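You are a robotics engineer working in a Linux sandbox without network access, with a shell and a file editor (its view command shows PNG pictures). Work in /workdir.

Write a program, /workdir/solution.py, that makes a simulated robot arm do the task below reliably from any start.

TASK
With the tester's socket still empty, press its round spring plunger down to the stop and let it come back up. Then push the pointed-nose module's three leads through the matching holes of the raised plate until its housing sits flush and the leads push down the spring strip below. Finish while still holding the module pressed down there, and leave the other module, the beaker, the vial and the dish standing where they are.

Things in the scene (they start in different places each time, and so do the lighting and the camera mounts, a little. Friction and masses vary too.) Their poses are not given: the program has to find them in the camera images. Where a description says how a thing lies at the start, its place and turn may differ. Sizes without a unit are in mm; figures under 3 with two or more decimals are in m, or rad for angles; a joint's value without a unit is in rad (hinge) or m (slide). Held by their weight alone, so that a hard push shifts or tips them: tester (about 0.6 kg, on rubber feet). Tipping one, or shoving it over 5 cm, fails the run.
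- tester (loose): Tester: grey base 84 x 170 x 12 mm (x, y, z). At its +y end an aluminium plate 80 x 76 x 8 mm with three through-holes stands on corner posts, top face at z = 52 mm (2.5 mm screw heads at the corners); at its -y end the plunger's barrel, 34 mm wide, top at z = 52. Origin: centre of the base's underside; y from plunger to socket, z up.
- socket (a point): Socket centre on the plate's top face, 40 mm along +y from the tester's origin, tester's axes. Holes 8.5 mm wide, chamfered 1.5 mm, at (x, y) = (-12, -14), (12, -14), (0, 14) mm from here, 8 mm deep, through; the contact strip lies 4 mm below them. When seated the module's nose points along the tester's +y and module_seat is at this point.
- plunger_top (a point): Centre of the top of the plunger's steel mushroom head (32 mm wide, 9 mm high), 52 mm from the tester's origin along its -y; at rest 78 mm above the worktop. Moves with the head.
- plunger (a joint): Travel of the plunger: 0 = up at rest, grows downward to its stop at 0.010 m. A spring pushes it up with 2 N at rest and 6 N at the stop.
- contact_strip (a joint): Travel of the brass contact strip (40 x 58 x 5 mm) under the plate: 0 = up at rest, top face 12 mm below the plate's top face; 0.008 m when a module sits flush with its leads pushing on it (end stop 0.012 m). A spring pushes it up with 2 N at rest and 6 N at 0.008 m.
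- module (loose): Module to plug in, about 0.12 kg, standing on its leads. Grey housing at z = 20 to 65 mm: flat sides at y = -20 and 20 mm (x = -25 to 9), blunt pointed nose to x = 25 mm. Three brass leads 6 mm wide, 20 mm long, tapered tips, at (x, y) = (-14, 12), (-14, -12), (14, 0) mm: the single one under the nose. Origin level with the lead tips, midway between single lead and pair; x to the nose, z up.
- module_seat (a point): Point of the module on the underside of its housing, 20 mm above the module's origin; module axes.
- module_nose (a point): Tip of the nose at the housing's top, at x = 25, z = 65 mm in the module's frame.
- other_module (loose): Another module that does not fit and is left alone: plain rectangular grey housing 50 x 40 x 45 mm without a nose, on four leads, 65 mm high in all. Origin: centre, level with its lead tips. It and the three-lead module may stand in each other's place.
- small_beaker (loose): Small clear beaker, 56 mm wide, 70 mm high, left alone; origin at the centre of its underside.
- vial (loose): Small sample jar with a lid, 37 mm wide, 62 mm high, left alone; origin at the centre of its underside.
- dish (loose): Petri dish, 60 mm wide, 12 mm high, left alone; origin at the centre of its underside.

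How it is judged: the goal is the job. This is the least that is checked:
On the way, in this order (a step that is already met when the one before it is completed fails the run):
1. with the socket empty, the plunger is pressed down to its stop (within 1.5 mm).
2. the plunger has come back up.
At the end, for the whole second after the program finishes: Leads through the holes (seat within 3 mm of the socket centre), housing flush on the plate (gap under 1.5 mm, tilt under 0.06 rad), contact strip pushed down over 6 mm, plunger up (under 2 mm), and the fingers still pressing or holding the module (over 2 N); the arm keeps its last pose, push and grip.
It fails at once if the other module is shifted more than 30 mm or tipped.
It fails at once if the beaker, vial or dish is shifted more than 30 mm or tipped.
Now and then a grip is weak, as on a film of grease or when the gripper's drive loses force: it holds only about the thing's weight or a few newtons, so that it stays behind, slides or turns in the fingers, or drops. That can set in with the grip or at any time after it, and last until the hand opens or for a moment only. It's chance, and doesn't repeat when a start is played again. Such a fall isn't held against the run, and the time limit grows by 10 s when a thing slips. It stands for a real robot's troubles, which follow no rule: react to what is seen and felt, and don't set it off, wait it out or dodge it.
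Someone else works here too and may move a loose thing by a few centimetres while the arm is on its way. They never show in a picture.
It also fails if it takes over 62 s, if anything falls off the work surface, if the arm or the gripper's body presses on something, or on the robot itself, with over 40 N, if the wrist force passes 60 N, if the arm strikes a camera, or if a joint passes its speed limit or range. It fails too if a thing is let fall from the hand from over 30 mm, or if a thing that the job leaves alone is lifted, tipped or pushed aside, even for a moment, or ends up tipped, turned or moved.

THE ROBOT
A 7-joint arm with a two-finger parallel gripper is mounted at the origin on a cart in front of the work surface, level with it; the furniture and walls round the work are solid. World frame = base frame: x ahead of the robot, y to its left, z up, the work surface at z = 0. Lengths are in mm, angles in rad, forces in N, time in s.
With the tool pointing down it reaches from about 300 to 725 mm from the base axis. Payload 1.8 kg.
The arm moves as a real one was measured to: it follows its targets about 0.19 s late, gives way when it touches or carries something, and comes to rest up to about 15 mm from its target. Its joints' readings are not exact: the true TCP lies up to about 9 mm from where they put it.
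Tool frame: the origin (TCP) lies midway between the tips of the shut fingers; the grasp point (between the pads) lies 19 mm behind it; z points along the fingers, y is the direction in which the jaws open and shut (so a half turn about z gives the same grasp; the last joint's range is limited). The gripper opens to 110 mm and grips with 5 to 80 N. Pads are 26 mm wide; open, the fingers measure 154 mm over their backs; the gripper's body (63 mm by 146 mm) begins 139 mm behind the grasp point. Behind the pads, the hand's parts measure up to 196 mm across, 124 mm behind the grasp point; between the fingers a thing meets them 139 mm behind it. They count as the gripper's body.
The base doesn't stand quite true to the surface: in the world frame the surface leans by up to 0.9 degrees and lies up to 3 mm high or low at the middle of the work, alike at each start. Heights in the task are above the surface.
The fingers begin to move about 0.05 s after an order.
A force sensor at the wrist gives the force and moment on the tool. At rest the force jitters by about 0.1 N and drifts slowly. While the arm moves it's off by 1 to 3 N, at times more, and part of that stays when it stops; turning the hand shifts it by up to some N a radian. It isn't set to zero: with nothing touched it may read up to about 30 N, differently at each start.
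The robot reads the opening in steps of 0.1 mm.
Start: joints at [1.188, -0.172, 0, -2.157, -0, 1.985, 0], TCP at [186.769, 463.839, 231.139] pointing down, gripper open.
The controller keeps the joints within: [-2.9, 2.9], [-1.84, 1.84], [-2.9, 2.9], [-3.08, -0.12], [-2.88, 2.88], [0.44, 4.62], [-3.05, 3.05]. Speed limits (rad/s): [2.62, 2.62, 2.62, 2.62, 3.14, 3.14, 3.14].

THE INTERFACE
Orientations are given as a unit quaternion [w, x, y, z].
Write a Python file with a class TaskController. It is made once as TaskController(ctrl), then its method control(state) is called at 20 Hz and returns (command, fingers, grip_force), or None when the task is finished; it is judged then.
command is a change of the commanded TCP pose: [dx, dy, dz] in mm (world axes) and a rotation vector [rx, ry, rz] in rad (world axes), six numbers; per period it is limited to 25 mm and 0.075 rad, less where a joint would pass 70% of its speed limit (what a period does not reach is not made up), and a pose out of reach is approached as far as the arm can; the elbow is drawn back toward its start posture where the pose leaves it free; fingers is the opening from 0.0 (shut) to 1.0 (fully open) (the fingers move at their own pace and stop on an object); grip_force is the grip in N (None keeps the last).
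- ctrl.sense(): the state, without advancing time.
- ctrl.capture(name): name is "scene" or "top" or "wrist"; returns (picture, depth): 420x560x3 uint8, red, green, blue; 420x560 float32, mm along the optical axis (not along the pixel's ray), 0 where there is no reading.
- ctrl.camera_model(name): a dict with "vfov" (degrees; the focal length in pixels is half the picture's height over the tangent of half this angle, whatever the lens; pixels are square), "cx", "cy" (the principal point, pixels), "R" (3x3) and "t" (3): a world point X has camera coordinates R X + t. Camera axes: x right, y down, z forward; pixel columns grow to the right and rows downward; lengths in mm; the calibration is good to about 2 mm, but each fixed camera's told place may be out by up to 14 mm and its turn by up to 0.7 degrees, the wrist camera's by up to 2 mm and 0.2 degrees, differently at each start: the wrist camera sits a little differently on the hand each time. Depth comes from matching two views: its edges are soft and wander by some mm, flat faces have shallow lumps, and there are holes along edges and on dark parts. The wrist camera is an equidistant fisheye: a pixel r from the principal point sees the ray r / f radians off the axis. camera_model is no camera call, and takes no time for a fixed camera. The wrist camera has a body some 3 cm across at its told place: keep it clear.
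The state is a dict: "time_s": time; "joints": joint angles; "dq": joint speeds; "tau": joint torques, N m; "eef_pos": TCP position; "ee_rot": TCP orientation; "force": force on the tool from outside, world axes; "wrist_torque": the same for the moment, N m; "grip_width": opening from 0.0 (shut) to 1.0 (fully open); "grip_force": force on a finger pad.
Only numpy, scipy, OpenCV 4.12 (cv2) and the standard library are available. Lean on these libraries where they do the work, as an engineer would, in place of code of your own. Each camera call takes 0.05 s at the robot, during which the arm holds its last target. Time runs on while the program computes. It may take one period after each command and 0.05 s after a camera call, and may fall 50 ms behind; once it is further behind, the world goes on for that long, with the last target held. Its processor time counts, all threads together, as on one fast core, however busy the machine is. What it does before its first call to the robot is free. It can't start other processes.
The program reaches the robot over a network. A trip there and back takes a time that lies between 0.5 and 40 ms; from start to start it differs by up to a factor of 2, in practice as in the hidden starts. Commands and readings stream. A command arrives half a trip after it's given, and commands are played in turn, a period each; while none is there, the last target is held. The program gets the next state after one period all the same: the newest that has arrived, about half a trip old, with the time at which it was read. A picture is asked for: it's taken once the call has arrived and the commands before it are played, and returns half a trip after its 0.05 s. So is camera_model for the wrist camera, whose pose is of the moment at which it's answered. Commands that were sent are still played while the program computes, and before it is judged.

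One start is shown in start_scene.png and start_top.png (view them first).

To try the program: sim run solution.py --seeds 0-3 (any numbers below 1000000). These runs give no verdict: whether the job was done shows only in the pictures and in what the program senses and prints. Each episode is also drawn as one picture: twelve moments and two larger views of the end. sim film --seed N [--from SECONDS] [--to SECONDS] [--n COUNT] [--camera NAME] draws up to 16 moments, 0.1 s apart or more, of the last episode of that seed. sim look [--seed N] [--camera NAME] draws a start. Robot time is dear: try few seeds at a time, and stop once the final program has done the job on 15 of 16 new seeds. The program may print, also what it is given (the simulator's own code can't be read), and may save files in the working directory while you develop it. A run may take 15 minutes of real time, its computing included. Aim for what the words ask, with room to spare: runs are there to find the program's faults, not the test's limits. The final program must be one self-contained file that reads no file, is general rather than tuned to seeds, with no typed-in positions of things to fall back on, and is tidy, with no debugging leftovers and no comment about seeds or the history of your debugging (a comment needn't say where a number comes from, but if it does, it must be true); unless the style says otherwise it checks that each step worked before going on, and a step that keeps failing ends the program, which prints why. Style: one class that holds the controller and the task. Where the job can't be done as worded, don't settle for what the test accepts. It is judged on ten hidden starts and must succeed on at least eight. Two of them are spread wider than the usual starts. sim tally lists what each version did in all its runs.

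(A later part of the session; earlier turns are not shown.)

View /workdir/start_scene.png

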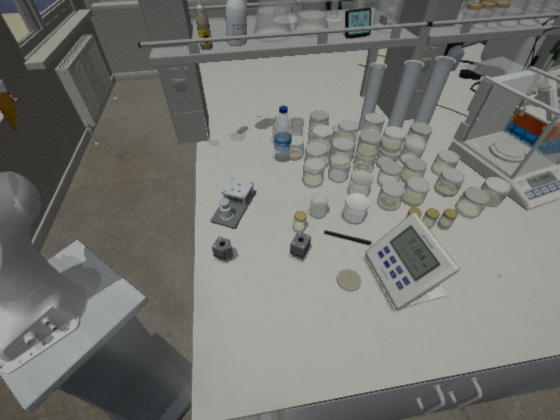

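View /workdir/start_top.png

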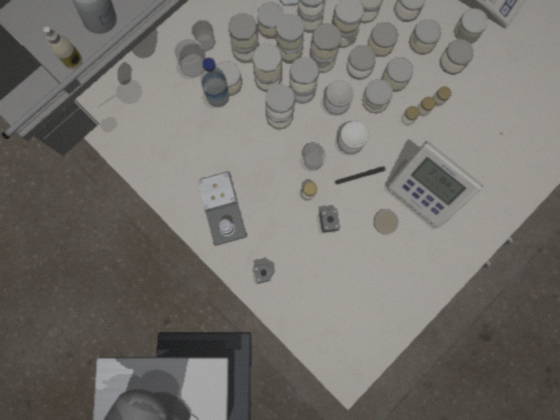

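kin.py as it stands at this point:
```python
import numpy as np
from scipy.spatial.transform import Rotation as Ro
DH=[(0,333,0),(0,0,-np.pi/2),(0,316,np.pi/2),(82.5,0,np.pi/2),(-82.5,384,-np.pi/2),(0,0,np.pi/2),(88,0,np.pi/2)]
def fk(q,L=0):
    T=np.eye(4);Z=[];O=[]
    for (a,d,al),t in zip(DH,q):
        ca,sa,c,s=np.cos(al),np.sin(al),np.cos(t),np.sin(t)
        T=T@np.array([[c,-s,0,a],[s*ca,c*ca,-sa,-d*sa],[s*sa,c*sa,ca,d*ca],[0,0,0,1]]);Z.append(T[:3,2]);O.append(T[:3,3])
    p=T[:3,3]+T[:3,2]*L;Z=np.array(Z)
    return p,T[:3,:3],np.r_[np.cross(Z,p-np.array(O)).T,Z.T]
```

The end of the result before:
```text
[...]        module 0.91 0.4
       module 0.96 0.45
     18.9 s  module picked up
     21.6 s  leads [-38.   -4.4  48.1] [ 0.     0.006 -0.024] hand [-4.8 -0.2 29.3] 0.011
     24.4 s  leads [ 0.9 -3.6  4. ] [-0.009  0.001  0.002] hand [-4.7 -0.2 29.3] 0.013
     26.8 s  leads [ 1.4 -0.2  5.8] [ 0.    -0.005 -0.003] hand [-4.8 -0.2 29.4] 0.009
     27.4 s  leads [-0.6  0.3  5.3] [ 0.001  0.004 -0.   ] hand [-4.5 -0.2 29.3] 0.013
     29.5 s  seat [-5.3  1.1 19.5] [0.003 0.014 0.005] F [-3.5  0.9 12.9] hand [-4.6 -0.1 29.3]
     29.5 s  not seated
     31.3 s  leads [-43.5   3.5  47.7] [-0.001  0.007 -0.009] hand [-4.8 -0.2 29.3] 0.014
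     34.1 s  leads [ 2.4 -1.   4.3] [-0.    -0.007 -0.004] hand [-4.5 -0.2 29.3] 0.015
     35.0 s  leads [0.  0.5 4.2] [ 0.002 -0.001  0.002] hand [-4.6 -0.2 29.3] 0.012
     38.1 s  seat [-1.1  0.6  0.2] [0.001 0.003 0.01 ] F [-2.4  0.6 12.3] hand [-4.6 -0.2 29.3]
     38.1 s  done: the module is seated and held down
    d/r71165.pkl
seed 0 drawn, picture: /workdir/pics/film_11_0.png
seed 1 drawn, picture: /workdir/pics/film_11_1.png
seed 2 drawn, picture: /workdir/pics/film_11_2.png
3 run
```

```bash
cd /workdir; cat > lg.py <<'E'
import pickle,sys,numpy as np,solution as S
np.set_printoptions(precision=1,suppress=True,linewidth=220,floatmode='fixed',sign=' ')
from scipy.spatial.transform import Rotation as Ro
d=pickle.load(open(sys.argv[1],'rb'));a,b=map(float,sys.argv[2:4]);n=int(sys.argv[4])
for st,g,tr,f0,o in d['log'][::n]:
    if a<=st['time_s']<=b:
        e=(Ro.from_quat(st['ee_rot'],scalar_first=True)*Ro.from_matrix(g[:3,:3]).inv()).as_rotvec()
        print('%.2f'%st['time_s'],g[:3,3],'e',st['eef_pos']-g[:3,3],e*1e3,'tr',tr[:3],tr[3:]*1e3,'F',st['force']-f0,'q',st['joints']*1e3,'%.1f %.0f'%(st['grip_width']*110,st['grip_force']))
E
python3 lg.py d/r74976.pkl 24 32 2; python3 lg.py d/r74976.pkl 0 22 8
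```

View /workdir/pics/film_11_1.png

```text
24.06 [ 629.4 -216.6  128.5] e [-5.9 -7.7  9.2] [-1.3  3.9 -3.1] tr [-2.3 -4.7  3.4] [-16.0  22.4 -12.5] F [ 0.1  0.0 -1.4] q [ -384.5   388.3    51.5 -1674.8   -35.8  2066.2 -1055.9] 37.7 50
24.16 [ 635.5 -211.5  120.3] e [-11.7 -11.5  16.8] [-1.5  6.1  0.1] tr [-2.0 -3.8  2.7] [-13.5  18.7 -10.0] F [-0.3 -0.4 -0.5] q [ -381.8   389.1    50.9 -1674.8   -35.8  2066.2 -1054.5] 37.7 50
24.26 [ 642.1 -205.9  111.5] e [-17.8 -14.1  23.3] [-0.6 10.9  2.7] tr [-1.5 -2.7  2.0] [-9.7 13.5 -7.2] F [-0.0 -0.6 -0.2] q [ -377.3   393.1    50.8 -1674.4   -35.8  2066.1 -1050.1] 37.7 50
24.36 [ 648.1 -200.8  103.3] e [-22.9 -14.0  26.3] [  1.8  18.7   5.2] tr [-1.1 -2.0  1.4] [-7.0  9.8 -5.2] F [-0.0 -0.8 -0.9] q [ -369.5   402.5    50.8 -1672.1   -35.8  2066.2 -1042.4] 37.7 50
24.46 [ 652.5 -197.1   97.4] e [-24.5 -11.4  24.4] [  3.8  24.3   7.9] tr [-0.8 -1.4  1.0] [-5.1  7.1 -3.8] F [ 0.0 -0.4 -0.5] q [ -359.3   417.4    50.8 -1668.7   -35.8  2072.5 -1033.0] 37.7 50
24.56 [ 654.3 -195.6   95.1] e [-20.6  -6.7  17.2] [  4.3  23.2   9.5] tr [ 0.3 -1.4  0.1] [-5.0  3.3 -4.1] F [-0.4  0.1 -1.2] q [ -348.3   436.4    50.8 -1665.0   -35.8  2088.9 -1022.9] 37.7 50
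24.66 [ 654.3 -195.6   95.1] e [-15.1  -1.2   7.7] [  4.9  21.3  10.5] tr [ 2.1 -1.8 -0.9] [-6.5 -2.1 -6.6] F [ 0.2  0.6 -1.9] q [ -338.4   456.3    50.8 -1659.7   -35.8  2105.1 -1013.9] 37.7 50
24.76 [ 654.3 -195.6   95.1] e [-10.7   2.5   0.3] [  5.3  19.5  10.8] tr [ 3.9 -2.6 -1.1] [-8.1 -7.5 -9.7] F [ 1.0  0.8 -2.3] q [ -331.6   472.8    50.8 -1654.2   -35.8  2117.5 -1007.5] 37.7 50
24.86 [ 654.3 -195.6   95.1] e [-7.3  3.6 -3.9] [  4.9  15.9   9.6] tr [ 5.7 -3.7 -0.1] [ -9.6 -12.6 -12.7] F [ 0.5  0.1 -1.5] q [ -328.7   482.8    50.8 -1650.2   -35.8  2127.2 -1003.4] 37.7 50
24.96 [ 654.3 -195.6   95.1] e [-5.8  3.1 -4.2] [  4.0  12.9   7.3] tr [ 7.4 -4.6  1.2] [-10.9 -16.7 -15.1] F [ 0.2  0.3 -1.3] q [ -328.5   485.4    50.4 -1647.9   -35.8  2130.5 -1001.2] 37.7 50
25.06 [ 654.3 -195.6   95.1] e [-3.4  1.1 -2.8] [ 1.3  6.1  4.1] tr [ 8.6 -5.1  2.1] [-11.5 -19.0 -16.6] F [ 0.0  0.1 -1.4] q [ -328.5   485.4    48.6 -1645.6   -35.8  2135.5  -999.7] 37.7 50
25.16 [ 654.3 -195.6   95.1] e [-1.5 -1.0 -1.2] [-1.2  0.9  1.3] tr [ 9.2 -5.0  2.6] [-11.3 -19.6 -17.1] F [ 0.3 -0.0 -1.1] q [ -328.5   485.4    46.6 -1642.8   -35.8  2138.5  -998.7] 37.7 50
25.26 [ 654.3 -195.6   95.1] e [-0.2 -2.5  0.2] [-3.0 -2.5 -0.8] tr [ 9.4 -4.3  2.7] [-10.6 -19.1 -17.0] F [ 0.2 -0.1 -1.0] q [ -328.2   485.4    44.9 -1639.9   -35.8  2139.3  -997.8] 37.7 50
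25.36 [ 654.3 -195.6   95.1] e [ 0.7 -3.2  1.2] [-4.3 -4.5 -2.0] tr [ 9.2 -3.4  2.4] [ -9.4 -17.9 -16.5] F [ 0.1  0.1 -1.3] q [ -327.3   485.4    43.4 -1637.6   -35.8  2139.3  -997.1] 37.7 50
25.46 [ 654.3 -195.6   95.1] e [ 1.3 -3.1  1.8] [-5.1 -5.5 -2.1] tr [ 8.9 -2.5  1.9] [ -7.9 -16.3 -15.9] F [-0.0 -0.2 -1.2] q [ -325.7   485.4    42.3 -1636.3   -35.8  2139.3  -996.3] 37.7 50
25.56 [ 654.3 -195.6   95.1] e [ 1.6 -2.5  1.9] [-5.5 -5.6 -1.6] tr [ 8.4 -1.7  1.3] [ -6.3 -14.7 -15.4] F [ 0.1 -0.1 -1.3] q [ -323.8   485.4    41.5 -1636.1   -35.8  2139.3  -995.7] 37.7 50
25.66 [ 654.3 -195.6   95.1] e [ 1.7 -1.7  1.5] [-5.7 -5.0 -0.7] tr [ 7.9 -1.1  0.8] [ -4.6 -13.1 -15.1] F [ 0.0 -0.1 -1.2] q [ -321.9   485.9    40.8 -1636.1   -35.8  2139.3  -995.4] 37.7 50
25.76 [ 654.3 -195.6   95.1] e [ 1.7 -1.1  1.0] [-5.7 -4.2  0.2] tr [ 7.3 -0.8  0.5] [ -2.9 -11.8 -15.1] F [ 0.2 -0.1 -1.2] q [ -320.4   486.7    40.1 -1636.1   -35.8  2139.3  -995.3] 37.7 50
25.86 [ 654.3 -195.6   95.1] e [ 1.6 -0.7  0.3] [-5.7 -3.1  0.8] tr [ 6.9 -0.5  0.4] [ -1.2 -10.8 -15.3] F [ 0.1  0.1 -1.2] q [ -319.3   487.7    39.5 -1636.1   -35.8  2139.3  -995.3] 37.7 50
25.96 [ 654.3 -195.6   95.1] e [ 1.4 -0.6 -0.3] [-5.7 -2.2  0.8] tr [ 6.4 -0.3  0.4] [  0.5 -10.1 -15.5] F [ 0.2  0.1 -1.2] q [ -318.6   488.5    38.8 -1636.1   -35.8  2139.3  -995.3] 37.7 50
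26.06 [ 654.3 -195.6   95.1] e [ 1.2 -0.9 -0.7] [-5.8 -1.5  0.5] tr [ 6.0 -0.1  0.6] [  2.3  -9.5 -15.7] F [ 0.6 -0.2 -1.3] q [ -318.3   489.1    38.2 -1636.1   -35.8  2139.3  -995.3] 37.7 50
26.16 [ 654.3 -195.6   95.1] e [ 1.0 -1.3 -0.9] [-6.0 -1.2  0.0] tr [ 5.7  0.3  0.9] [  4.1  -9.2 -15.7] F [ 0.1 -0.3 -1.4] q [ -318.3   489.4    37.5 -1636.1   -35.8  2139.3  -995.3] 37.7 50
26.26 [ 654.3 -195.6   95.1] e [ 0.9 -1.5 -0.9] [-5.7 -1.3 -0.9] tr [ 5.5  0.7  1.2] [  5.8  -8.8 -15.5] F [ 0.3  0.0 -1.3] q [ -318.3   489.4    36.9 -1636.1   -35.1  2139.3  -995.3] 37.7 50
26.36 [ 654.3 -195.6   95.1] e [ 0.9 -1.4 -0.9] [-4.7 -1.5 -2.0] tr [ 5.2  1.1  1.4] [  7.3  -8.3 -15.0] F [ 0.3  0.0 -1.4] q [ -318.3   489.4    36.5 -1636.1   -33.6  2139.3  -995.3] 37.7 50
26.46 [ 654.3 -195.6   95.1] e [ 1.0 -1.2 -0.9] [-3.4 -1.9 -3.2] tr [ 4.9  1.5  1.7] [  8.4  -7.8 -14.2] F [ 0.2 -0.2 -1.2] q [ -318.3   489.4    36.2 -1636.1   -31.9  2139.3  -995.3] 37.7 50
26.56 [ 654.3 -195.6   95.1] e [ 1.1 -0.9 -0.9] [-2.2 -2.3 -4.1] tr [ 4.6  1.8  2.0] [  9.2  -7.1 -13.0] F [-0.0 -0.2 -1.5] q [ -318.1   489.4    36.0 -1636.1   -30.3  2139.3  -995.3] 37.7 50
26.75 [ 654.5 -195.1   95.2] e [ 1.1 -0.8 -1.1] [-1.3 -2.1 -3.7] tr [ 4.2  1.9  2.3] [  9.4  -6.3 -11.5] F [ 0.0 -0.2 -1.3] q [ -317.4   489.4    35.5 -1636.1   -28.1  2139.3  -995.3] 37.7 50
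26.85 [ 654.8 -194.1   95.5] e [ 0.7 -1.6 -1.3] [-2.1 -1.1 -1.4] tr [ 3.8  1.9  2.5] [  9.5  -5.5 -10.0] F [ 0.1 -0.1 -1.0] q [ -317.1   489.4    35.3 -1636.1   -27.6  2139.3  -995.4] 37.7 50
26.95 [ 655.0 -193.5   95.6] e [ 0.6 -1.9 -1.5] [-2.3 -0.7 -0.3] tr [ 3.4  1.9  2.8] [ 9.5 -4.7 -8.5] F [ 0.1 -0.1 -1.1] q [ -316.7   489.4    35.0 -1636.1   -26.9  2139.3  -995.3] 37.7 50
27.05 [ 655.0 -193.5   95.6] e [ 0.8 -1.3 -1.5] [-1.3 -0.9 -0.5] tr [ 3.0  2.0  3.2] [ 9.5 -4.0 -7.5] F [-0.0 -0.0 -0.9] q [ -316.0   489.4    34.8 -1636.1   -25.6  2139.3  -995.3] 37.7 50
27.15 [ 655.0 -193.5   95.6] e [ 1.0 -0.6 -1.5] [-0.5 -1.2 -0.4] tr [ 2.7  2.1  3.6] [ 9.6 -3.5 -7.1] F [ 0.1 -0.4 -1.2] q [ -315.2   489.4    34.6 -1636.0   -24.5  2139.3  -995.3] 37.7 50
27.25 [ 655.0 -193.5   95.6] e [ 1.2 -0.2 -1.4] [-0.3 -1.5 -0.2] tr [ 2.4  2.2  4.0] [ 9.7 -3.1 -7.0] F [ 0.0 -0.2 -1.1] q [ -314.2   489.4    34.2 -1635.9   -24.0  2139.3  -995.3] 37.7 50
27.35 [ 655.0 -193.5   95.6] e [ 1.4 -0.1 -1.3] [-0.4 -1.7 -0.1] tr [ 2.0  2.2  4.4] [ 9.8 -2.6 -7.0] F [ 0.0 -0.3 -0.9] q [ -313.5   489.4    33.6 -1635.6   -23.7  2139.3  -995.3] 37.7 50
27.45 [ 655.0 -193.5   95.6] e [ 1.5 -0.1 -1.2] [-0.5 -1.9 -0.3] tr [ 1.5  2.2  4.8] [10.0 -2.1 -6.9] F [ 0.2 -0.1 -1.5] q [ -313.0   489.4    32.9 -1635.4   -23.4  2139.3  -995.3] 37.7 50
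27.55 [ 655.0 -193.5   95.6] e [ 1.5 -0.3 -1.1] [-0.6 -2.0 -0.6] tr [ 1.1  2.3  5.1] [10.2 -1.5 -6.7] F [ 0.0 -0.3 -1.3] q [ -312.5   489.4    32.3 -1635.2   -23.1  2139.3  -995.3] 37.7 50
27.65 [ 655.0 -193.5   95.6] e [ 1.6 -0.4 -1.0] [-0.7 -2.1 -0.9] tr [ 0.6  2.4  5.4] [10.4 -0.8 -6.5] F [ 0.0 -0.2 -1.5] q [ -312.1   489.4    31.6 -1635.1   -22.8  2139.3  -995.3] 37.7 50
27.75 [ 655.0 -193.5   95.6] e [ 1.6 -0.5 -1.0] [-0.8 -2.2 -1.2] tr [ 0.2  2.5  5.7] [10.6 -0.2 -6.2] F [ 0.0 -0.1 -1.2] q [ -311.7   489.4    31.0 -1635.0   -22.6  2139.3  -995.3] 37.7 50
27.85 [ 655.0 -193.5   95.6] e [ 1.6 -0.6 -1.0] [-0.9 -2.2 -1.5] tr [-0.3  2.7  6.0] [10.9  0.5 -5.7] F [-0.0  0.0 -1.2] q [ -311.3   489.4    30.5 -1634.9   -22.3  2139.3  -995.3] 37.7 50
27.95 [ 655.0 -193.5   95.6] e [ 1.6 -0.6 -1.0] [-0.9 -2.2 -1.6] tr [-0.8  2.9  6.3] [11.1  1.1 -5.3] F [-0.1 -0.1 -1.3] q [ -310.9   489.4    30.0 -1634.9   -22.0  2139.3  -995.3] 37.7 50
28.05 [ 655.0 -193.5   95.6] e [ 1.6 -0.5 -1.0] [-0.8 -2.2 -1.6] tr [-1.2  3.0  6.6] [11.4  1.8 -4.8] F [ 0.2 -0.0 -1.2] q [ -310.5   489.4    29.6 -1634.9   -21.8  2139.3  -995.3] 37.7 50
28.15 [ 655.0 -193.5   95.6] e [ 1.6 -0.5 -1.0] [-0.8 -2.2 -1.7] tr [-1.7  3.2  6.9] [11.6  2.5 -4.3] F [ 0.3  0.1 -1.1] q [ -310.1   489.4    29.2 -1634.9   -21.6  2139.3  -995.3] 37.7 50
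28.25 [ 655.0 -193.5   95.6] e [ 1.6 -0.4 -1.0] [-0.9 -2.2 -1.8] tr [-2.2  3.3  7.2] [11.9  3.1 -3.8] F [-0.0 -0.2 -1.2] q [ -309.7   489.4    28.8 -1634.9   -21.4  2139.3  -995.3] 37.7 50
28.35 [ 655.0 -193.5   95.6] e [ 1.6 -0.4 -1.0] [-0.9 -2.2 -1.8] tr [-2.7  3.4  7.5] [12.1  3.8 -3.2] F [ 0.2 -0.1 -1.1] q [ -309.3   489.4    28.4 -1634.9   -21.2  2139.3  -995.3] 37.7 50
28.45 [ 655.0 -193.5   95.6] e [ 1.6 -0.4 -1.0] [-0.9 -2.2 -1.9] tr [-3.1  3.5  7.8] [12.4  4.4 -2.7] F [ 0.1 -0.1 -1.1] q [ -309.0   489.4    28.1 -1634.9   -21.0  2139.3  -995.3] 37.7 50
28.55 [ 655.0 -193.5   95.6] e [ 1.6 -0.4 -0.9] [-0.9 -2.2 -1.9] tr [-3.6  3.7  8.0] [12.7  5.1 -2.1] F [-0.0 -0.3 -1.3] q [ -308.7   489.3    27.8 -1634.9   -20.9  2139.3  -995.3] 37.7 50
28.65 [ 655.0 -193.5   95.6] e [ 1.7 -0.4 -0.7] [-1.0 -2.5 -2.0] tr [-4.1  3.8  8.3] [13.0  5.8 -1.5] F [-0.1 -0.3 -1.2] q [ -308.5   489.0    27.5 -1634.9   -20.7  2139.3  -995.3] 37.7 50
28.75 [ 655.0 -193.5   95.6] e [ 1.8 -0.5 -0.4] [-1.2 -3.0 -2.2] tr [-4.7  3.9  8.4] [13.3  6.7 -0.9] F [ 0.2 -0.2 -1.2] q [ -308.3   488.5    27.2 -1634.9   -20.6  2139.3  -995.3] 37.7 50
28.85 [ 655.0 -193.5   95.6] e [ 1.9 -0.5 -0.0] [-1.4 -3.5 -2.3] tr [-5.2  4.1  8.5] [13.7  7.7 -0.2] F [ 0.1 -0.2 -1.4] q [ -308.1   488.0    26.9 -1634.9   -20.5  2139.3  -995.3] 37.7 50
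28.95 [ 655.0 -193.5   95.6] e [ 2.0 -0.6  0.3] [-1.5 -3.8 -2.3] tr [-5.8  4.2  8.4] [ 14.2   8.8   0.5] F [ 0.2  0.0 -1.3] q [ -307.9   487.5    26.7 -1634.9   -20.3  2139.2  -995.3] 37.7 50
29.15 [ 654.9 -193.6   95.6] e [ 1.5 -0.3  0.5] [-0.9 -2.7 -0.7] tr [-6.2  4.4  8.3] [ 14.5   9.6   1.3] F [ 0.3  0.2 -1.4] q [ -307.5   486.9    26.3 -1635.0   -20.1  2137.0  -995.3] 37.7 50
29.25 [ 654.7 -193.7   95.7] e [ 1.6 -0.2  0.5] [-0.4 -2.8  2.0] tr [-6.6  4.5  8.1] [ 14.8  10.2   2.0] F [ 0.2  0.1 -1.2] q [ -307.4   486.7    26.1 -1634.9   -20.0  2136.3  -995.3] 37.7 50
29.35 [ 654.6 -193.7   95.7] e [ 1.4 -0.1  0.4] [-0.2 -2.2  2.4] tr [-6.9  4.6  8.0] [ 15.1  10.6   2.7] F [ 0.1 -0.1 -1.4] q [ -307.2   486.7    25.8 -1634.9   -19.9  2135.6  -995.3] 37.7 50
29.45 [ 654.6 -193.7   95.7] e [ 1.0 -0.2  0.3] [ 0.0 -1.2  2.1] tr [-7.2  4.6  7.8] [ 15.2  10.9   2.8] F [ 0.2  0.0 -1.2] q [ -306.8   486.7    25.2 -1634.9   -19.7  2134.6  -995.3] 37.7 50
29.55 [ 654.6 -193.7   95.7] e [ 0.7 -0.2  0.2] [ 0.1 -0.4  1.9] tr [-7.4  4.7  7.8] [ 15.1  11.0   2.3] F [ 0.2  0.1 -1.0] q [ -306.5   486.7    24.7 -1634.9   -19.6  2133.8  -995.3] 37.7 50
29.65 [ 654.6 -193.7   95.7] e [ 0.5 -0.2  0.2] [ 0.2  0.0  1.8] tr [-7.6  4.8  7.7] [ 15.1  11.0   1.8] F [ 0.1 -0.0 -1.2] q [ -306.2   486.7    24.4 -1635.0   -19.4  2133.4  -995.3] 37.7 50
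29.85 [ 654.6 -193.7   95.7] e [ 0.4 -0.2  0.2] [ 0.2  0.3  1.6] tr [-7.7  4.8  7.7] [ 15.0  10.9   1.3] F [ 0.3 -0.0 -1.1] q [ -305.7   486.7    23.7 -1634.9   -19.1  2133.2  -995.3] 37.7 50
29.95 [ 654.6 -193.7   93.7] e [ 0.4 -0.2  2.2] [ 0.2  0.3  1.5] tr [-7.8  4.9  7.7] [ 15.0  10.9   0.9] F [ 0.1  0.1 -0.2] q [ -305.5   486.7    23.5 -1634.9   -19.0  2133.2  -995.3] 37.7 50
30.05 [ 654.7 -193.8   91.7] e [ 0.4 -0.1  4.2] [ 0.3  0.3  1.5] tr [-8.0  4.9  7.7] [ 14.9  10.8   0.4] F [-0.2 -0.1  0.1] q [ -305.3   486.7    23.3 -1634.9   -18.8  2133.1  -995.3] 37.7 50
30.15 [ 654.7 -193.8   89.7] e [ 0.4 -0.1  6.2] [ 0.2  0.3  1.3] tr [-8.1  5.0  7.7] [ 14.9  10.8   0.0] F [-0.2 -0.0  0.2] q [ -305.0   486.7    22.9 -1634.9   -18.7  2133.1  -995.3] 37.7 50
30.25 [ 654.7 -193.8   87.7] e [ 0.3 -0.1  8.1] [ 0.3  0.4  1.2] tr [-8.2  5.0  7.7] [14.9 10.7 -0.4] F [-0.1  0.1  0.2] q [ -304.7   486.7    22.6 -1635.1   -18.5  2133.2  -995.3] 37.7 50
30.35 [ 654.7 -193.8   85.7] e [-0.2  0.1  9.6] [ 0.7  1.5  1.1] tr [-8.2  5.0  7.7] [14.8 10.5 -0.7] F [ 0.2 -0.1  0.2] q [ -304.5   486.7    22.3 -1636.2   -18.2  2133.2  -995.3] 37.7 50
30.45 [ 654.7 -193.8   83.7] e [-1.4  0.4 10.4] [ 1.3  3.9  1.0] tr [-7.9  4.9  7.7] [14.6 10.0 -1.0] F [ 0.3  0.2 -0.0] q [ -304.2   486.7    21.9 -1638.7   -18.1  2133.1  -995.3] 37.7 50
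30.55 [ 654.8 -193.9   81.7] e [-2.9  0.8 11.0] [ 2.2  6.9  0.9] tr [-7.1  4.7  7.7] [14.3  9.1 -1.3] F [-0.1  0.1  0.1] q [ -304.0   486.7    21.6 -1641.8   -17.9  2133.1  -995.4] 37.7 50
30.65 [ 654.8 -193.9   79.7] e [-4.3  1.2 11.6] [ 3.0  9.9  0.7] tr [-6.0  4.4  7.7] [13.9  7.7 -1.5] F [-0.0  0.2  0.4] q [ -303.9   486.7    21.4 -1644.9   -17.8  2133.1  -995.3] 37.7 50
30.75 [ 654.8 -193.9   77.7] e [-5.2  1.5 12.7] [  3.5  11.6   0.7] tr [-4.5  4.0  7.7] [13.4  6.0 -1.7] F [ 0.6 -0.1  1.5] q [ -303.7   486.7    21.1 -1646.7   -17.7  2133.1  -995.3] 37.7 50
30.85 [ 654.8 -193.9   75.7] e [-5.2  1.5 14.7] [  3.6  11.6   0.5] tr [-2.9  3.5  7.7] [12.8  4.3 -1.9] F [ 0.7 -0.3  1.8] q [ -303.5   486.7    20.9 -1646.7   -17.5  2133.2  -995.3] 37.7 50
30.95 [ 654.8 -193.9   73.7] e [-5.2  1.5 16.7] [  3.7  11.7   0.4] tr [-1.4  3.1  7.7] [12.3  2.5 -2.0] F [ 0.8 -0.2  2.2] q [ -303.4   486.8    20.7 -1646.7   -17.3  2133.2  -995.3] 37.7 50
31.05 [ 654.9 -194.0   71.7] e [-5.2  1.6 18.5] [  3.7  11.5   0.3] tr [-1.4  3.1  7.7] [11.7  0.8 -2.0] F [ 0.1  0.0  3.5] q [ -303.2   487.0    20.5 -1646.7   -17.2  2133.5  -995.3] 37.7 50
31.15 [ 654.9 -194.0   69.7] e [-5.2  1.5 20.5] [  3.7  11.4   0.2] tr [-1.4  3.1  7.7] [11.2 -0.9 -2.0] F [-0.4  0.3  4.7] q [ -303.1   487.2    20.3 -1646.7   -17.1  2133.8  -995.3] 37.7 50
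31.25 [ 654.8 -193.9   67.8] e [-5.1  1.5 22.3] [  3.7  11.3   0.2] tr [-1.4  3.1  7.7] [10.6 -2.6 -2.0] F [-0.7  0.4  5.7] q [ -303.0   487.3    20.2 -1646.7   -17.0  2134.0  -995.3] 37.7 50
31.35 [ 654.7 -193.9   66.1] e [-4.9  1.5 23.9] [  3.7  11.3   0.1] tr [-1.4  3.1  7.7] [10.1 -4.3 -2.0] F [-1.4  0.4  6.9] q [ -302.9   487.4    20.1 -1646.7   -16.9  2134.2  -995.3] 37.7 50
31.45 [ 654.4 -193.9   64.8] e [-4.6  1.4 25.2] [  3.6  11.1   0.1] tr [-1.4  3.1  7.7] [ 9.5 -6.0 -2.0] F [-2.0  0.4  7.7] q [ -302.8   487.5    20.0 -1646.7   -16.8  2134.5  -995.3] 37.7 50
31.55 [ 654.0 -193.8   63.9] e [-4.2  1.4 25.9] [  3.6  10.9   0.1] tr [-1.4  3.1  7.7] [ 9.0 -7.6 -2.0] F [-2.4  0.5  9.5] q [ -302.7   487.5    19.9 -1647.2   -16.8  2135.2  -995.3] 37.7 50
31.65 [ 653.6 -193.7   63.5] e [-3.6  1.3 26.2] [  3.5  10.6   0.1] tr [-1.4  3.1  7.7] [ 8.5 -9.2 -2.0] F [-3.2  0.9 11.0] q [ -302.6   487.6    19.8 -1647.6   -16.7  2135.9  -995.3] 37.7 50
31.75 [ 653.1 -193.6   63.5] e [-3.1  1.1 26.1] [  3.5  10.3   0.0] tr [-1.4  3.1  7.7] [  7.9 -10.8  -2.0] F [-3.6  0.9 12.1] q [ -302.6   487.5    19.8 -1647.9   -16.6  2136.6  -995.3] 37.7 50
31.85 [ 652.5 -193.4   63.7] e [-2.4  1.0 25.8] [ 3.5 10.0 -0.0] tr [-1.4  3.1  7.7] [  7.4 -12.3  -2.0] F [-4.0  1.2 13.0] q [ -302.6   487.5    19.8 -1648.3   -16.5  2137.1  -995.3] 37.7 50
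0.03 [ 187.5  463.9  231.9] e [-0.2  0.4  0.1] [ 0.0 -0.0  0.3] tr [-0.0 -0.0 -0.0] [-0.0  0.0  0.0] F [ 0.1 -0.0 -0.2] q [ 1188.0  -172.5    -0.6 -2155.8     0.0  1985.3    -0.0] 109.9 0
0.62 [ 203.8  434.5  227.6] e [-13.6  28.3   4.1] [-0.8  0.7 13.2] tr [ 0.0 -0.2 -0.0] [-0.0 -0.0  0.1] F [-0.3  0.8  0.1] q [ 1186.9  -172.5    -6.5 -2156.4     0.0  1985.3     0.0] 7.0 0
1.02 [ 241.6  366.5  217.7] e [-26.4  57.9   5.9] [-16.0  15.8  18.7] tr [ 0.0 -0.0 -0.0] [-0.0 -0.0  0.0] F [-0.6  0.5 -0.1] q [ 1148.7  -222.1   -49.7 -2225.1    -2.0  1985.3   -38.9] 0.4 0
1.43 [ 294.4  271.5  203.7] e [-33.7  72.0  10.5] [-22.9  22.1  27.6] tr [ 0.0 -0.0 -0.0] [-0.0 -0.0  0.0] F [ 1.1  0.9 -0.4] q [ 1059.0  -346.4  -131.9 -2365.9   -39.2  1994.7  -132.7] 0.4 0
1.82 [ 356.0  160.8  187.5] e [-38.3  78.3  12.2] [-18.4  23.7  33.1] tr [ 0.0 -0.0 -0.0] [-0.0 -0.0  0.0] F [ 0.1  0.8  0.9] q [  909.6  -454.5  -248.6 -2488.9  -109.9  2018.1  -279.7] 0.4 0
2.23 [ 419.9   45.8  170.7] e [-43.0  79.3  14.6] [-0.9 16.0 35.5] tr [ 0.0 -0.0 -0.0] [-0.0 -0.0  0.0] F [ 1.4  0.7  0.1] q [  723.8  -476.1  -388.3 -2527.9  -178.1  2062.5  -478.1] 0.4 0
2.62 [479.9 -62.1 154.9] e [-48.8  74.7  14.1] [11.6 -3.7 38.4] tr [ 0.0 -0.0 -0.0] [-0.0 -0.0  0.0] F [-0.5  0.1  0.7] q [  562.4  -379.0  -526.6 -2475.0  -189.8  2137.8  -700.9] 0.4 0
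3.02 [ 529.6 -151.4  141.8] e [-44.0  62.3  14.8] [ 6.8 -6.3 32.2] tr [ 0.0 -0.0 -0.0] [-0.0 -0.0  0.0] F [-0.3 -1.1 -0.1] q [  433.5  -149.0  -615.6 -2299.9   -73.5  2176.2  -938.9] 0.4 0
3.42 [ 562.6 -210.7  133.1] e [-28.3  38.1  11.1] [ -6.2 -13.2  16.2] tr [ 0.0 -0.0 -0.0] [-0.0 -0.0  0.0] F [ 0.2 -0.3  0.1] q [  277.4    98.8  -610.9 -2090.8    89.5  2176.6 -1129.8] 0.4 0
3.83 [ 572.8 -229.1  130.4] e [-7.3  5.1  2.1] [-23.1 -13.5  -2.3] tr [ 2.7  0.2 -1.2] [ 10.8   9.4   3.8] F [-0.5 -0.7 -0.5] q [  123.2   256.4  -535.1 -1931.1   159.1  2159.8 -1201.8] 0.4 0
4.22 [ 573.2 -229.6  129.7] e [ 2.5 -1.9 -1.1] [-6.8  4.0 -2.5] tr [ 3.0  3.0 -0.3] [ 27.5  12.7   9.0] F [-0.6 -0.5 -0.4] q [   24.0   310.6  -449.5 -1850.8   167.9  2116.3 -1212.8] 0.4 0
4.77 [ 587.3 -248.3  101.6] e [-10.7  19.2  23.0] [ 38.0  10.8 -14.9] tr [ 0.0  1.6  0.4] [ 13.1   5.5   4.9] F [-0.7  0.1  0.5] q [  -45.0   317.3  -380.3 -1838.9   167.9  2107.9 -1219.5] 0.4 0
5.17 [ 588.7 -250.1   98.9] e [-4.2  7.1 -0.7] [21.2  7.7 -9.4] tr [ 5.7 -4.9 -4.1] [-7.8 -4.1 14.9] F [-0.9 -0.4 -0.4] q [ -103.7   371.5  -326.6 -1828.2   155.3  2166.2 -1227.9] 0.4 0
5.57 [ 588.7 -250.1   98.9] e [ 2.5 -0.3 -2.8] [  1.3   0.2  10.8] tr [ 5.7 -8.4  0.3] [-19.1  -8.6  12.1] F [-0.3  0.1  0.4] q [ -143.9   383.1  -282.8 -1814.6   123.6  2185.2 -1227.9] 0.4 0
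5.97 [ 588.7 -250.1   98.9] e [ 3.0 -3.8 -2.3] [-3.7  0.6 14.5] tr [ 1.8 -4.9  2.8] [-15.7  -8.1  -6.4] F [-1.2 -0.1 -0.0] q [ -177.6   383.1  -248.5 -1809.3   102.7  2185.9 -1221.2] 0.4 0
6.37 [ 588.7 -250.1   98.9] e [ 4.4 -1.9 -0.4] [-3.1 -2.3 -0.6] tr [-2.3 -1.6  5.0] [-11.8  -8.1 -13.1] F [-1.1 -0.3 -0.4] q [ -204.3   377.4  -215.7 -1809.3    88.6  2185.9 -1194.2] 0.4 0
6.77 [ 588.7 -250.1   98.9] e [ 3.4 -1.1  1.9] [-1.4 -4.6 -3.3] tr [-7.9  0.3  3.2] [-8.6 -2.1 -9.3] F [-0.7 -0.5  0.2] q [ -230.8   367.8  -186.4 -1814.9    76.5  2185.9 -1184.3] 0.4 0
7.26 [ 588.7 -250.2   95.9] e [-1.9  0.8  2.6] [ 2.4  2.6  0.2] tr [-7.4  0.1  2.7] [-9.8 -2.2 -8.1] F [-0.1 -0.2  0.1] q [ -255.0   359.9  -159.9 -1828.9    64.3  2185.9 -1181.0] 0.4 0
7.66 [ 588.7 -250.2   87.9] e [-3.4  2.0  8.2] [ 4.2  5.3  0.4] tr [-4.3 -1.7  2.7] [-11.7  -4.7  -8.7] F [-0.3 -0.3  0.4] q [ -273.2   359.7  -139.1 -1833.7    56.3  2188.6 -1175.6] 0.4 0
8.06 [ 588.7 -250.3   79.9] e [-2.8  1.5 11.9] [ 2.6  0.8 -0.0] tr [-0.3 -3.8  2.7] [-13.8  -6.4  -8.8] F [-0.3  0.3  0.5] q [ -290.7   362.5  -120.3 -1841.6    49.5  2204.9 -1171.4] 0.4 0
8.46 [ 588.8 -250.4   71.9] e [-1.3  0.6 12.1] [ 1.3  0.5 -0.0] tr [ 1.7 -4.8  2.7] [-14.8  -6.5  -8.8] F [-0.8  0.2  2.3] q [ -304.8   376.4  -104.8 -1841.6    43.6  2220.2 -1167.5] 0.4 1
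8.86 [ 588.1 -250.2   63.9] e [-0.5  0.4 16.5] [ 1.6  1.8 -0.2] tr [ 1.7 -4.8  2.7] [-15.6  -7.1  -8.8] F [-1.6  0.5  3.9] q [ -316.4   382.3   -91.8 -1841.6    38.1  2225.3 -1163.5] 0.4 2
9.26 [ 587.1 -249.8   56.0] e [  0.7   0.1  19.5] [ 1.0  1.4 -0.5] tr [ 1.7 -4.8  2.7] [-16.5  -8.4  -8.8] F [-1.8  1.1  5.9] q [ -325.9   388.1   -81.0 -1845.9    33.4  2236.5 -1159.9] 0.4 3
9.66 [ 585.3 -248.9   53.0] e [ 2.5 -0.8 21.4] [ 0.3  0.3 -0.8] tr [ 1.7 -4.8  2.7] [-16.8  -8.6  -8.8] F [-3.6  1.5 11.1] q [ -333.6   388.5   -72.4 -1848.4    29.1  2240.9 -1156.7] 0.4 5
10.06 [ 577.0 -256.6   85.8] e [ 10.8   6.8 -11.3] [ 1.1  0.0  2.7] tr [ 0.2 -3.2 -0.6] [-12.2  -6.4  -5.9] F [-2.2  2.1  9.5] q [ -340.2   387.5   -65.3 -1849.5    25.7  2241.9 -1154.3] 0.4 5
10.46 [ 564.9 -268.8  136.6] e [ 19.2   6.8 -36.0] [ -3.4 -17.2  -9.0] tr [ 0.1 -0.9 -0.2] [-3.3 -1.7 -1.6] F [ 0.3 -0.1 -0.1] q [ -364.3   341.7   -61.3 -1851.3    22.3  2216.8 -1155.0] 0.4 0
10.86 [ 564.9 -268.8  136.6] e [ 5.6 -0.8  1.4] [ -1.3 -15.7 -11.9] tr [-7.1  0.3  3.9] [-0.6 19.3 16.8] F [-0.1  0.2  0.8] q [ -385.0   274.3   -60.8 -1847.6    18.3  2143.6 -1170.1] 0.4 0
11.35 [ 560.2 -271.8  136.3] e [ 4.2  4.5  0.4] [  0.3   4.0  72.9] tr [-9.1 -1.3  3.2] [-0.9 22.1 18.3] F [ 0.3 -0.0 -0.1] q [ -388.0   273.6   -55.1 -1847.6     8.5  2124.4 -1178.4] 12.0 0
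11.75 [ 531.1 -290.7  134.2] e [ 26.3  12.0   1.4] [ -2.1   5.4 345.4] tr [-2.5 -0.3  0.9] [-0.2  6.0  5.0] F [ 0.2 -0.0  0.5] q [ -402.1   273.3   -62.1 -1850.5     8.5  2124.4 -1044.6] 53.9 0
12.15 [ 494.8 -314.2  131.5] e [27.8 10.3 -0.5] [ -1.0  26.4 395.6] tr [-0.7 -0.1  0.2] [-0.1  1.6  1.4] F [-0.9  0.3 -0.4] q [ -410.0   242.9  -114.2 -1903.5     8.5  2126.5  -622.3] 54.0 0
12.55 [ 474.3 -327.4  130.0] e [13.3  0.5 -0.9] [ -4.3  28.5 209.1] tr [-0.2 -0.0  0.1] [-0.0  0.4  0.4] F [-1.5  0.6  0.9] q [ -430.1   196.8  -157.5 -1974.6    11.0  2149.7  -199.9] 54.0 0
12.95 [ 474.1 -327.8  129.9] e [ 0.3 -4.8 -1.4] [-3.7 21.5 19.4] tr [-1.8  5.5  1.7] [  4.5 -18.3 -18.0] F [-1.9  1.1  0.6] q [ -447.4   172.2  -162.8 -2011.0    14.8  2165.4   -35.3] 54.0 0
13.52 [ 482.2 -337.5  120.8] e [-7.5 10.0  8.8] [  -0.8    2.1 -249.1] tr [-0.7  2.7  0.9] [  2.2 -10.4  -9.2] F [-2.0  1.1  0.0] q [ -464.2   150.9  -142.7 -2038.9    21.6  2185.9   -54.7] 54.0 0
13.92 [ 497.1 -355.3  104.2] e [-17.5  21.2  16.4] [   6.2    1.1 -396.9] tr [-0.2  0.7  0.2] [ 0.6 -2.8 -2.5] F [-2.0  0.5  0.6] q [ -511.0   184.1  -101.0 -2017.3    21.6  2197.2  -437.7] 54.0 0
14.32 [ 510.4 -371.3   89.4] e [-13.7  20.0  12.4] [  13.7    3.3 -339.8] tr [-0.1  0.2  0.1] [ 0.2 -0.8 -0.7] F [-0.9  0.1  0.3] q [ -577.0   274.3   -42.3 -1940.4    17.7  2210.8  -970.6] 54.0 0
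14.72 [ 514.3 -376.0   85.0] e [-6.2 10.5  3.4] [ 13.4   5.0 -90.6] tr [ 1.5 -1.7 -0.7] [-3.9 -1.6  5.1] F [-0.0 -0.3  0.2] q [ -628.2   339.9     3.8 -1880.4     1.5  2217.7 -1356.4] 54.0 0
15.12 [ 514.3 -376.0   85.0] e [-0.4  4.1  0.6] [ 4.6  1.4 -7.2] tr [ 5.0 -8.4 -2.0] [-16.0  -6.1  23.7] F [-0.3 -0.1  0.2] q [ -634.7   360.2    10.1 -1859.3    -7.4  2225.0 -1435.2] 54.0 0
15.52 [ 514.3 -376.0   85.0] e [ 2.1 -0.0 -0.3] [-1.5 -1.6  7.5] tr [  3.2 -10.1  -2.1] [-15.8  -5.1  19.3] F [ 0.3  0.1  0.1] q [ -636.3   368.6    10.1 -1850.4   -11.4  2230.6 -1449.0] 54.0 0
15.92 [ 514.3 -376.0   85.0] e [ 1.3 -1.3 -0.5] [-1.5 -1.5  5.5] tr [ 1.4 -9.0 -1.6] [-14.1  -3.3  11.9] F [ 0.1  0.2  0.1] q [ -638.6   369.2    10.1 -1849.9   -11.4  2230.6 -1449.3] 54.0 0
16.32 [ 514.3 -376.0   85.0] e [ 1.2 -1.4 -0.5] [-1.5 -1.4  5.4] tr [-0.1 -7.5 -1.1] [-12.3  -1.6   5.3] F [ 0.0  0.2  0.1] q [ -638.6   369.2    10.0 -1850.0   -11.4  2230.6 -1449.3] 54.0 0
16.88 [ 514.3 -376.0   85.0] e [ 0.9 -1.7 -0.4] [-1.7 -1.3  4.7] tr [-1.3 -5.5 -0.5] [-10.3   0.1  -0.6] F [-0.2 -0.1  0.1] q [ -638.6   369.2     9.3 -1850.0   -11.4  2230.6 -1449.3] 54.0 0
17.27 [ 513.8 -376.1   72.1] e [ 1.4 -1.7 12.4] [-1.5 -2.1  4.7] tr [-2.4 -3.4 -0.2] [-8.3  1.6 -6.2] F [-0.1  0.1  0.4] q [ -638.6   369.2     9.2 -1850.0   -11.4  2230.6 -1449.3] 54.0 0
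17.68 [ 512.8 -376.2   45.0] e [-0.7  0.5 22.4] [ 4.2  3.0  3.9] tr [-2.0 -2.8 -6.1] [-10.4  -1.2 -11.6] F [ 0.0 -0.1  0.4] q [ -638.6   389.8     8.8 -1864.6   -11.4  2256.9 -1448.7] 54.0 0
18.07 [ 512.4 -376.3   35.1] e [-0.8  0.9 -1.6] [ 4.5  1.4 -1.1] tr [-0.6 -3.8 -6.0] [-15.5  -4.3 -12.8] F [ 0.5  0.4  0.1] q [ -638.6   438.7     8.2 -1885.5   -11.4  2327.4 -1443.8] 54.0 0
18.48 [ 512.4 -376.3   35.1] e [ 0.4  0.1 -5.9] [ 2.8 -1.1 -2.1] tr [-0.3 -4.3  1.0] [-20.1  -4.7 -10.4] F [ 0.1 -0.2  0.4] q [ -638.5   446.8     8.1 -1885.8   -11.4  2338.9 -1442.7] 54.0 0
18.88 [ 512.4 -376.3   35.1] e [ 2.3 -0.8 -1.5] [-1.9 -6.3 -1.0] tr [-1.8 -4.0  6.0] [-21.1  -0.8  -8.5] F [ 0.1 -0.1  0.3] q [ -636.1   440.0     6.6 -1885.8   -11.4  2339.1 -1442.7] 54.0 0
19.27 [ 512.4 -376.3   35.1] e [ 3.5 -1.9  2.0] [ -5.8 -10.3  -1.0] tr [-5.8 -2.2  4.6] [-15.4  10.5  -7.4] F [ 0.3 -0.2 -0.0] q [ -634.3   434.5     4.7 -1885.8   -11.4  2339.1 -1442.7] 54.0 0
19.68 [ 512.4 -376.3   35.1] e [ 3.2 -2.2  2.0] [-6.6 -9.5 -0.7] tr [-9.8  0.4  2.2] [-7.9 22.4 -6.3] F [ 0.1 -0.2  0.2] q [ -633.4   434.5     3.4 -1885.8   -12.2  2338.9 -1442.7] 54.0 0
20.07 [ 512.4 -376.3   35.1] e [-0.0  0.1  0.6] [-0.5 -0.4 -0.4] tr [-11.5   1.6   0.9] [-4.1 27.5 -5.8] F [-0.0 -0.2  0.1] q [ -632.8   434.5     2.9 -1886.8   -12.5  2328.9 -1442.7] 54.0 0
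20.48 [ 512.4 -376.3   39.8] e [-0.9  0.6 -4.4] [ 0.7  1.8 -0.4] tr [-11.1   1.3   0.7] [-4.5 26.7 -5.6] F [ 0.2  0.2  1.5] q [ -632.5   434.4     2.6 -1887.4   -12.6  2326.8 -1442.7] 37.7 50
20.88 [ 512.4 -376.3   53.1] e [ -2.3   1.7 -15.1] [ 3.1  5.4 -0.3] tr [-9.5  0.3  4.3] [-6.2 23.2 -5.2] F [-0.1 -0.5 -2.1] q [ -632.3   428.9     2.5 -1887.4   -12.6  2317.1 -1442.7] 37.7 50
21.27 [ 512.4 -376.3   53.1] e [-1.2  0.7 -0.9] [-1.2 -0.2 -0.5] tr [-7.1 -1.4  9.4] [-7.5 19.8 -4.7] F [ 0.3  0.4 -1.2] q [ -632.3   405.2     2.5 -1885.2   -12.7  2298.3 -1442.7] 37.7 50
21.77 [ 512.2 -376.2   95.6] e [ -0.2   0.0 -38.6] [ 0.9  2.1 -0.4] tr [-4.2 -0.9  5.3] [-3.8 12.6 -2.7] F [ 0.3  0.0 -2.0] q [ -632.3   402.4     2.5 -1875.3   -12.6  2283.5 -1442.7] 37.7 50
```

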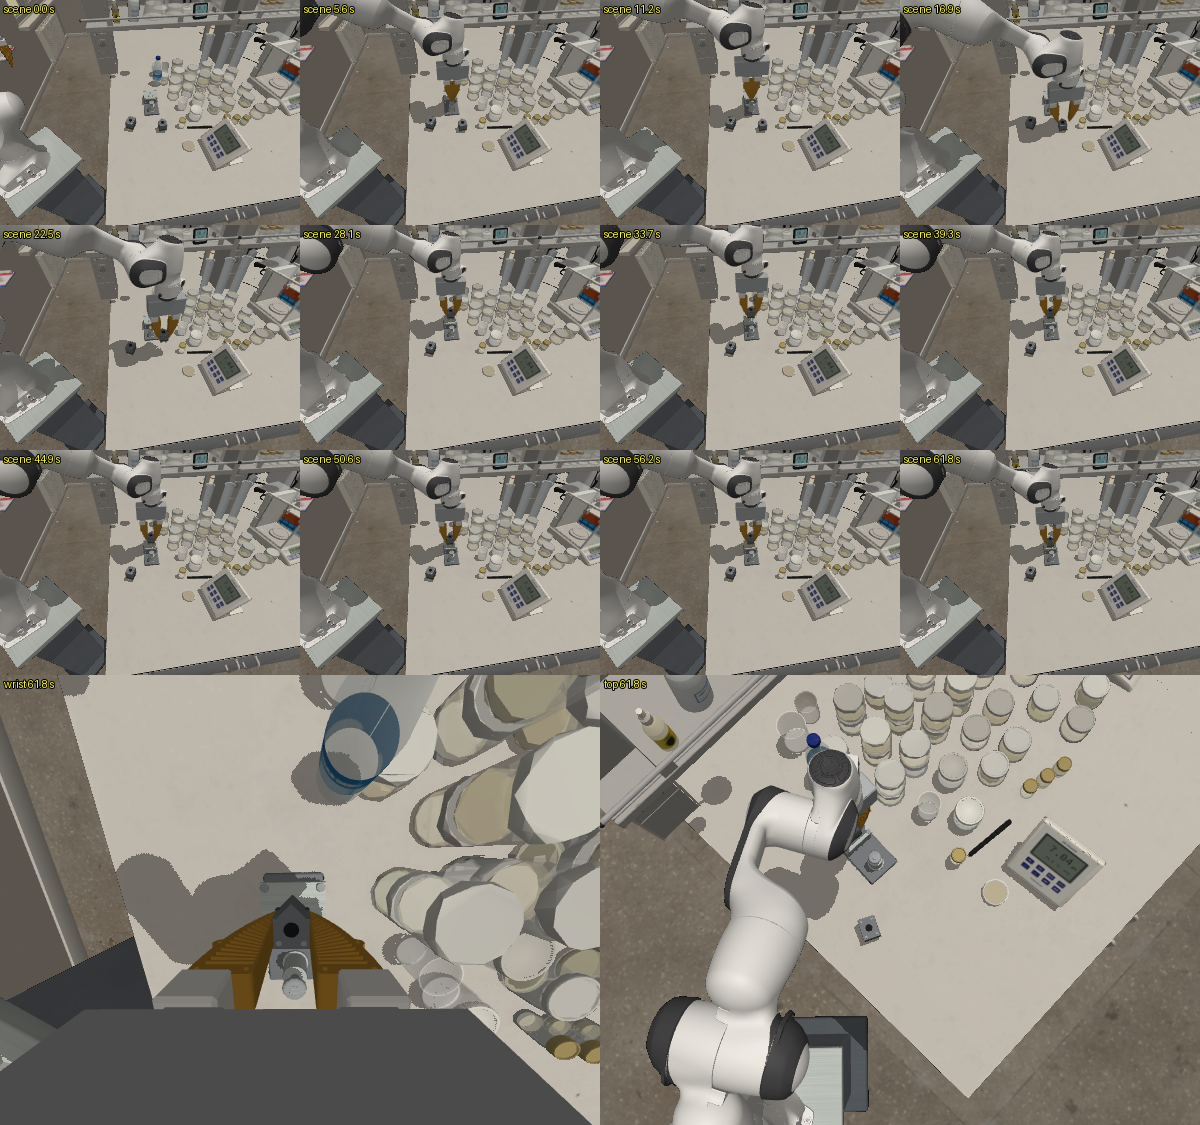

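```bash
cd /workdir; cat > idn.py <<'E'
import pickle,glob,numpy as np,solution as S
from kin import *
np.set_printoptions(precision=3,suppress=True,linewidth=200)
T=S.TaskController
q0=np.array([1.188,-0.172,0,-2.157,0,1.985,0])
def load(f):
    d=pickle.load(open(f,'rb'))
    if isinstance(d,dict): L=[(st,T.displaced(g,tr)) for st,g,tr,f0,o in d['log']];F=[st['force']-f0 for st,g,tr,f0,o in d['log']]
    else:
        L=[];l=d[0]
        for (st,_,_),(_,p,r) in zip(l[:-1],l[1:]):
            M=np.eye(4);M[:3,:3]=Ro.from_rotvec(r).as_matrix();M[:3,3]=p;L.append((st,M))
        F=[np.zeros(3)]*len(L)
    return L,np.array(F)
def ik(q,M,a):
    p,R,J=fk(q,348.3);n=np.linalg.svd(J)[2][-1];q=q+a*n*(n@(q0-q))
    for _ in range(3):
        p,R,J=fk(q,348.3);q=q+np.linalg.pinv(J)@np.r_[M[:3,3]-p,Ro.from_matrix(M[:3,:3]@R.T).as_rotvec()]
    return q
if __name__=='__main__':
  L,F=load('d/r74976.pkl')
  for a in (0,.02,.04,.06,.1):
    q=L[0][0]['joints'];o=[]
    for st,M in L: q=ik(q,M,a);o.append(q-st['joints'])
    print(a);print(np.array(o)[[90,120,150,180,330,400,560,580,900]])
E
python3 idn.py
```

```text
0
[[ 0.411  0.2   -0.498  0.043  0.295 -0.011 -0.21 ]
 [ 0.588  0.124 -0.673 -0.02   0.354 -0.052 -0.212]
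 [ 0.65   0.174 -0.741  0.007  0.417 -0.037 -0.254]
 [ 0.674  0.185 -0.759 -0.004  0.475 -0.023 -0.29 ]
 [ 0.748  0.178 -0.84  -0.006  0.491 -0.029 -0.3  ]
 [ 0.749  0.127 -0.837  0.021  0.482 -0.119 -0.302]
 [ 0.654  0.121 -0.806  0.011  0.493 -0.103 -0.287]
 [ 0.651  0.129 -0.797 -0.004  0.499 -0.079 -0.29 ]
 [ 0.638  0.131 -0.789  0.024  0.461 -0.102 -0.287]]
0.02
[[ 0.226  0.116 -0.271  0.033  0.143  0.03  -0.118]
 [ 0.297  0.01  -0.328 -0.032  0.138 -0.002 -0.078]
 [ 0.332  0.052 -0.367 -0.008  0.17   0.021 -0.101]
 [ 0.335  0.057 -0.367 -0.022  0.193  0.044 -0.116]
 [ 0.44   0.063 -0.483 -0.021  0.244  0.029 -0.147]
 [ 0.408  0.002 -0.444  0.006  0.212 -0.059 -0.133]
 [ 0.325  0.006 -0.387 -0.004  0.221 -0.042 -0.132]
 [ 0.324  0.013 -0.383 -0.02   0.225 -0.016 -0.133]
 [ 0.31   0.014 -0.37   0.009  0.184 -0.044 -0.128]]
0.04
[[ 0.146  0.093 -0.178  0.03   0.091  0.04  -0.085]
 [ 0.238 -0.002 -0.262 -0.034  0.104  0.003 -0.057]
 [ 0.303  0.046 -0.335 -0.008  0.153  0.023 -0.09 ]
 [ 0.315  0.053 -0.344 -0.022  0.179  0.046 -0.108]
 [ 0.433  0.061 -0.475 -0.021  0.239  0.03  -0.144]
 [ 0.405  0.002 -0.441  0.005  0.21  -0.059 -0.132]
 [ 0.325  0.006 -0.388 -0.004  0.222 -0.043 -0.132]
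 [ 0.325  0.014 -0.385 -0.02   0.226 -0.016 -0.133]
 [ 0.308  0.013 -0.367  0.009  0.183 -0.043 -0.127]]
0.06
[[ 0.111  0.085 -0.138  0.029  0.069  0.044 -0.072]
 [ 0.226 -0.004 -0.249 -0.034  0.098  0.003 -0.053]
 [ 0.3    0.045 -0.331 -0.008  0.151  0.023 -0.089]
 [ 0.31   0.052 -0.339 -0.022  0.176  0.046 -0.106]
 [ 0.431  0.061 -0.474 -0.021  0.239  0.03  -0.143]
 [ 0.406  0.002 -0.443  0.005  0.211 -0.059 -0.132]
 [ 0.326  0.006 -0.389 -0.004  0.223 -0.043 -0.133]
 [ 0.325  0.014 -0.385 -0.02   0.226 -0.017 -0.133]
 [ 0.308  0.013 -0.367  0.009  0.183 -0.043 -0.127]]
0.1
[[ 0.087  0.079 -0.11   0.029  0.055  0.046 -0.063]
 [ 0.224 -0.005 -0.247 -0.034  0.097  0.004 -0.052]
 [ 0.297  0.045 -0.328 -0.008  0.149  0.024 -0.088]
 [ 0.307  0.051 -0.335 -0.022  0.174  0.046 -0.104]
 [ 0.43   0.061 -0.473 -0.021  0.238  0.03  -0.143]
 [ 0.409  0.002 -0.446  0.006  0.213 -0.06  -0.134]
 [ 0.327  0.006 -0.391 -0.004  0.223 -0.043 -0.133]
 [ 0.325  0.014 -0.385 -0.02   0.226 -0.017 -0.133]
 [ 0.309  0.013 -0.368  0.009  0.183 -0.043 -0.128]]
```

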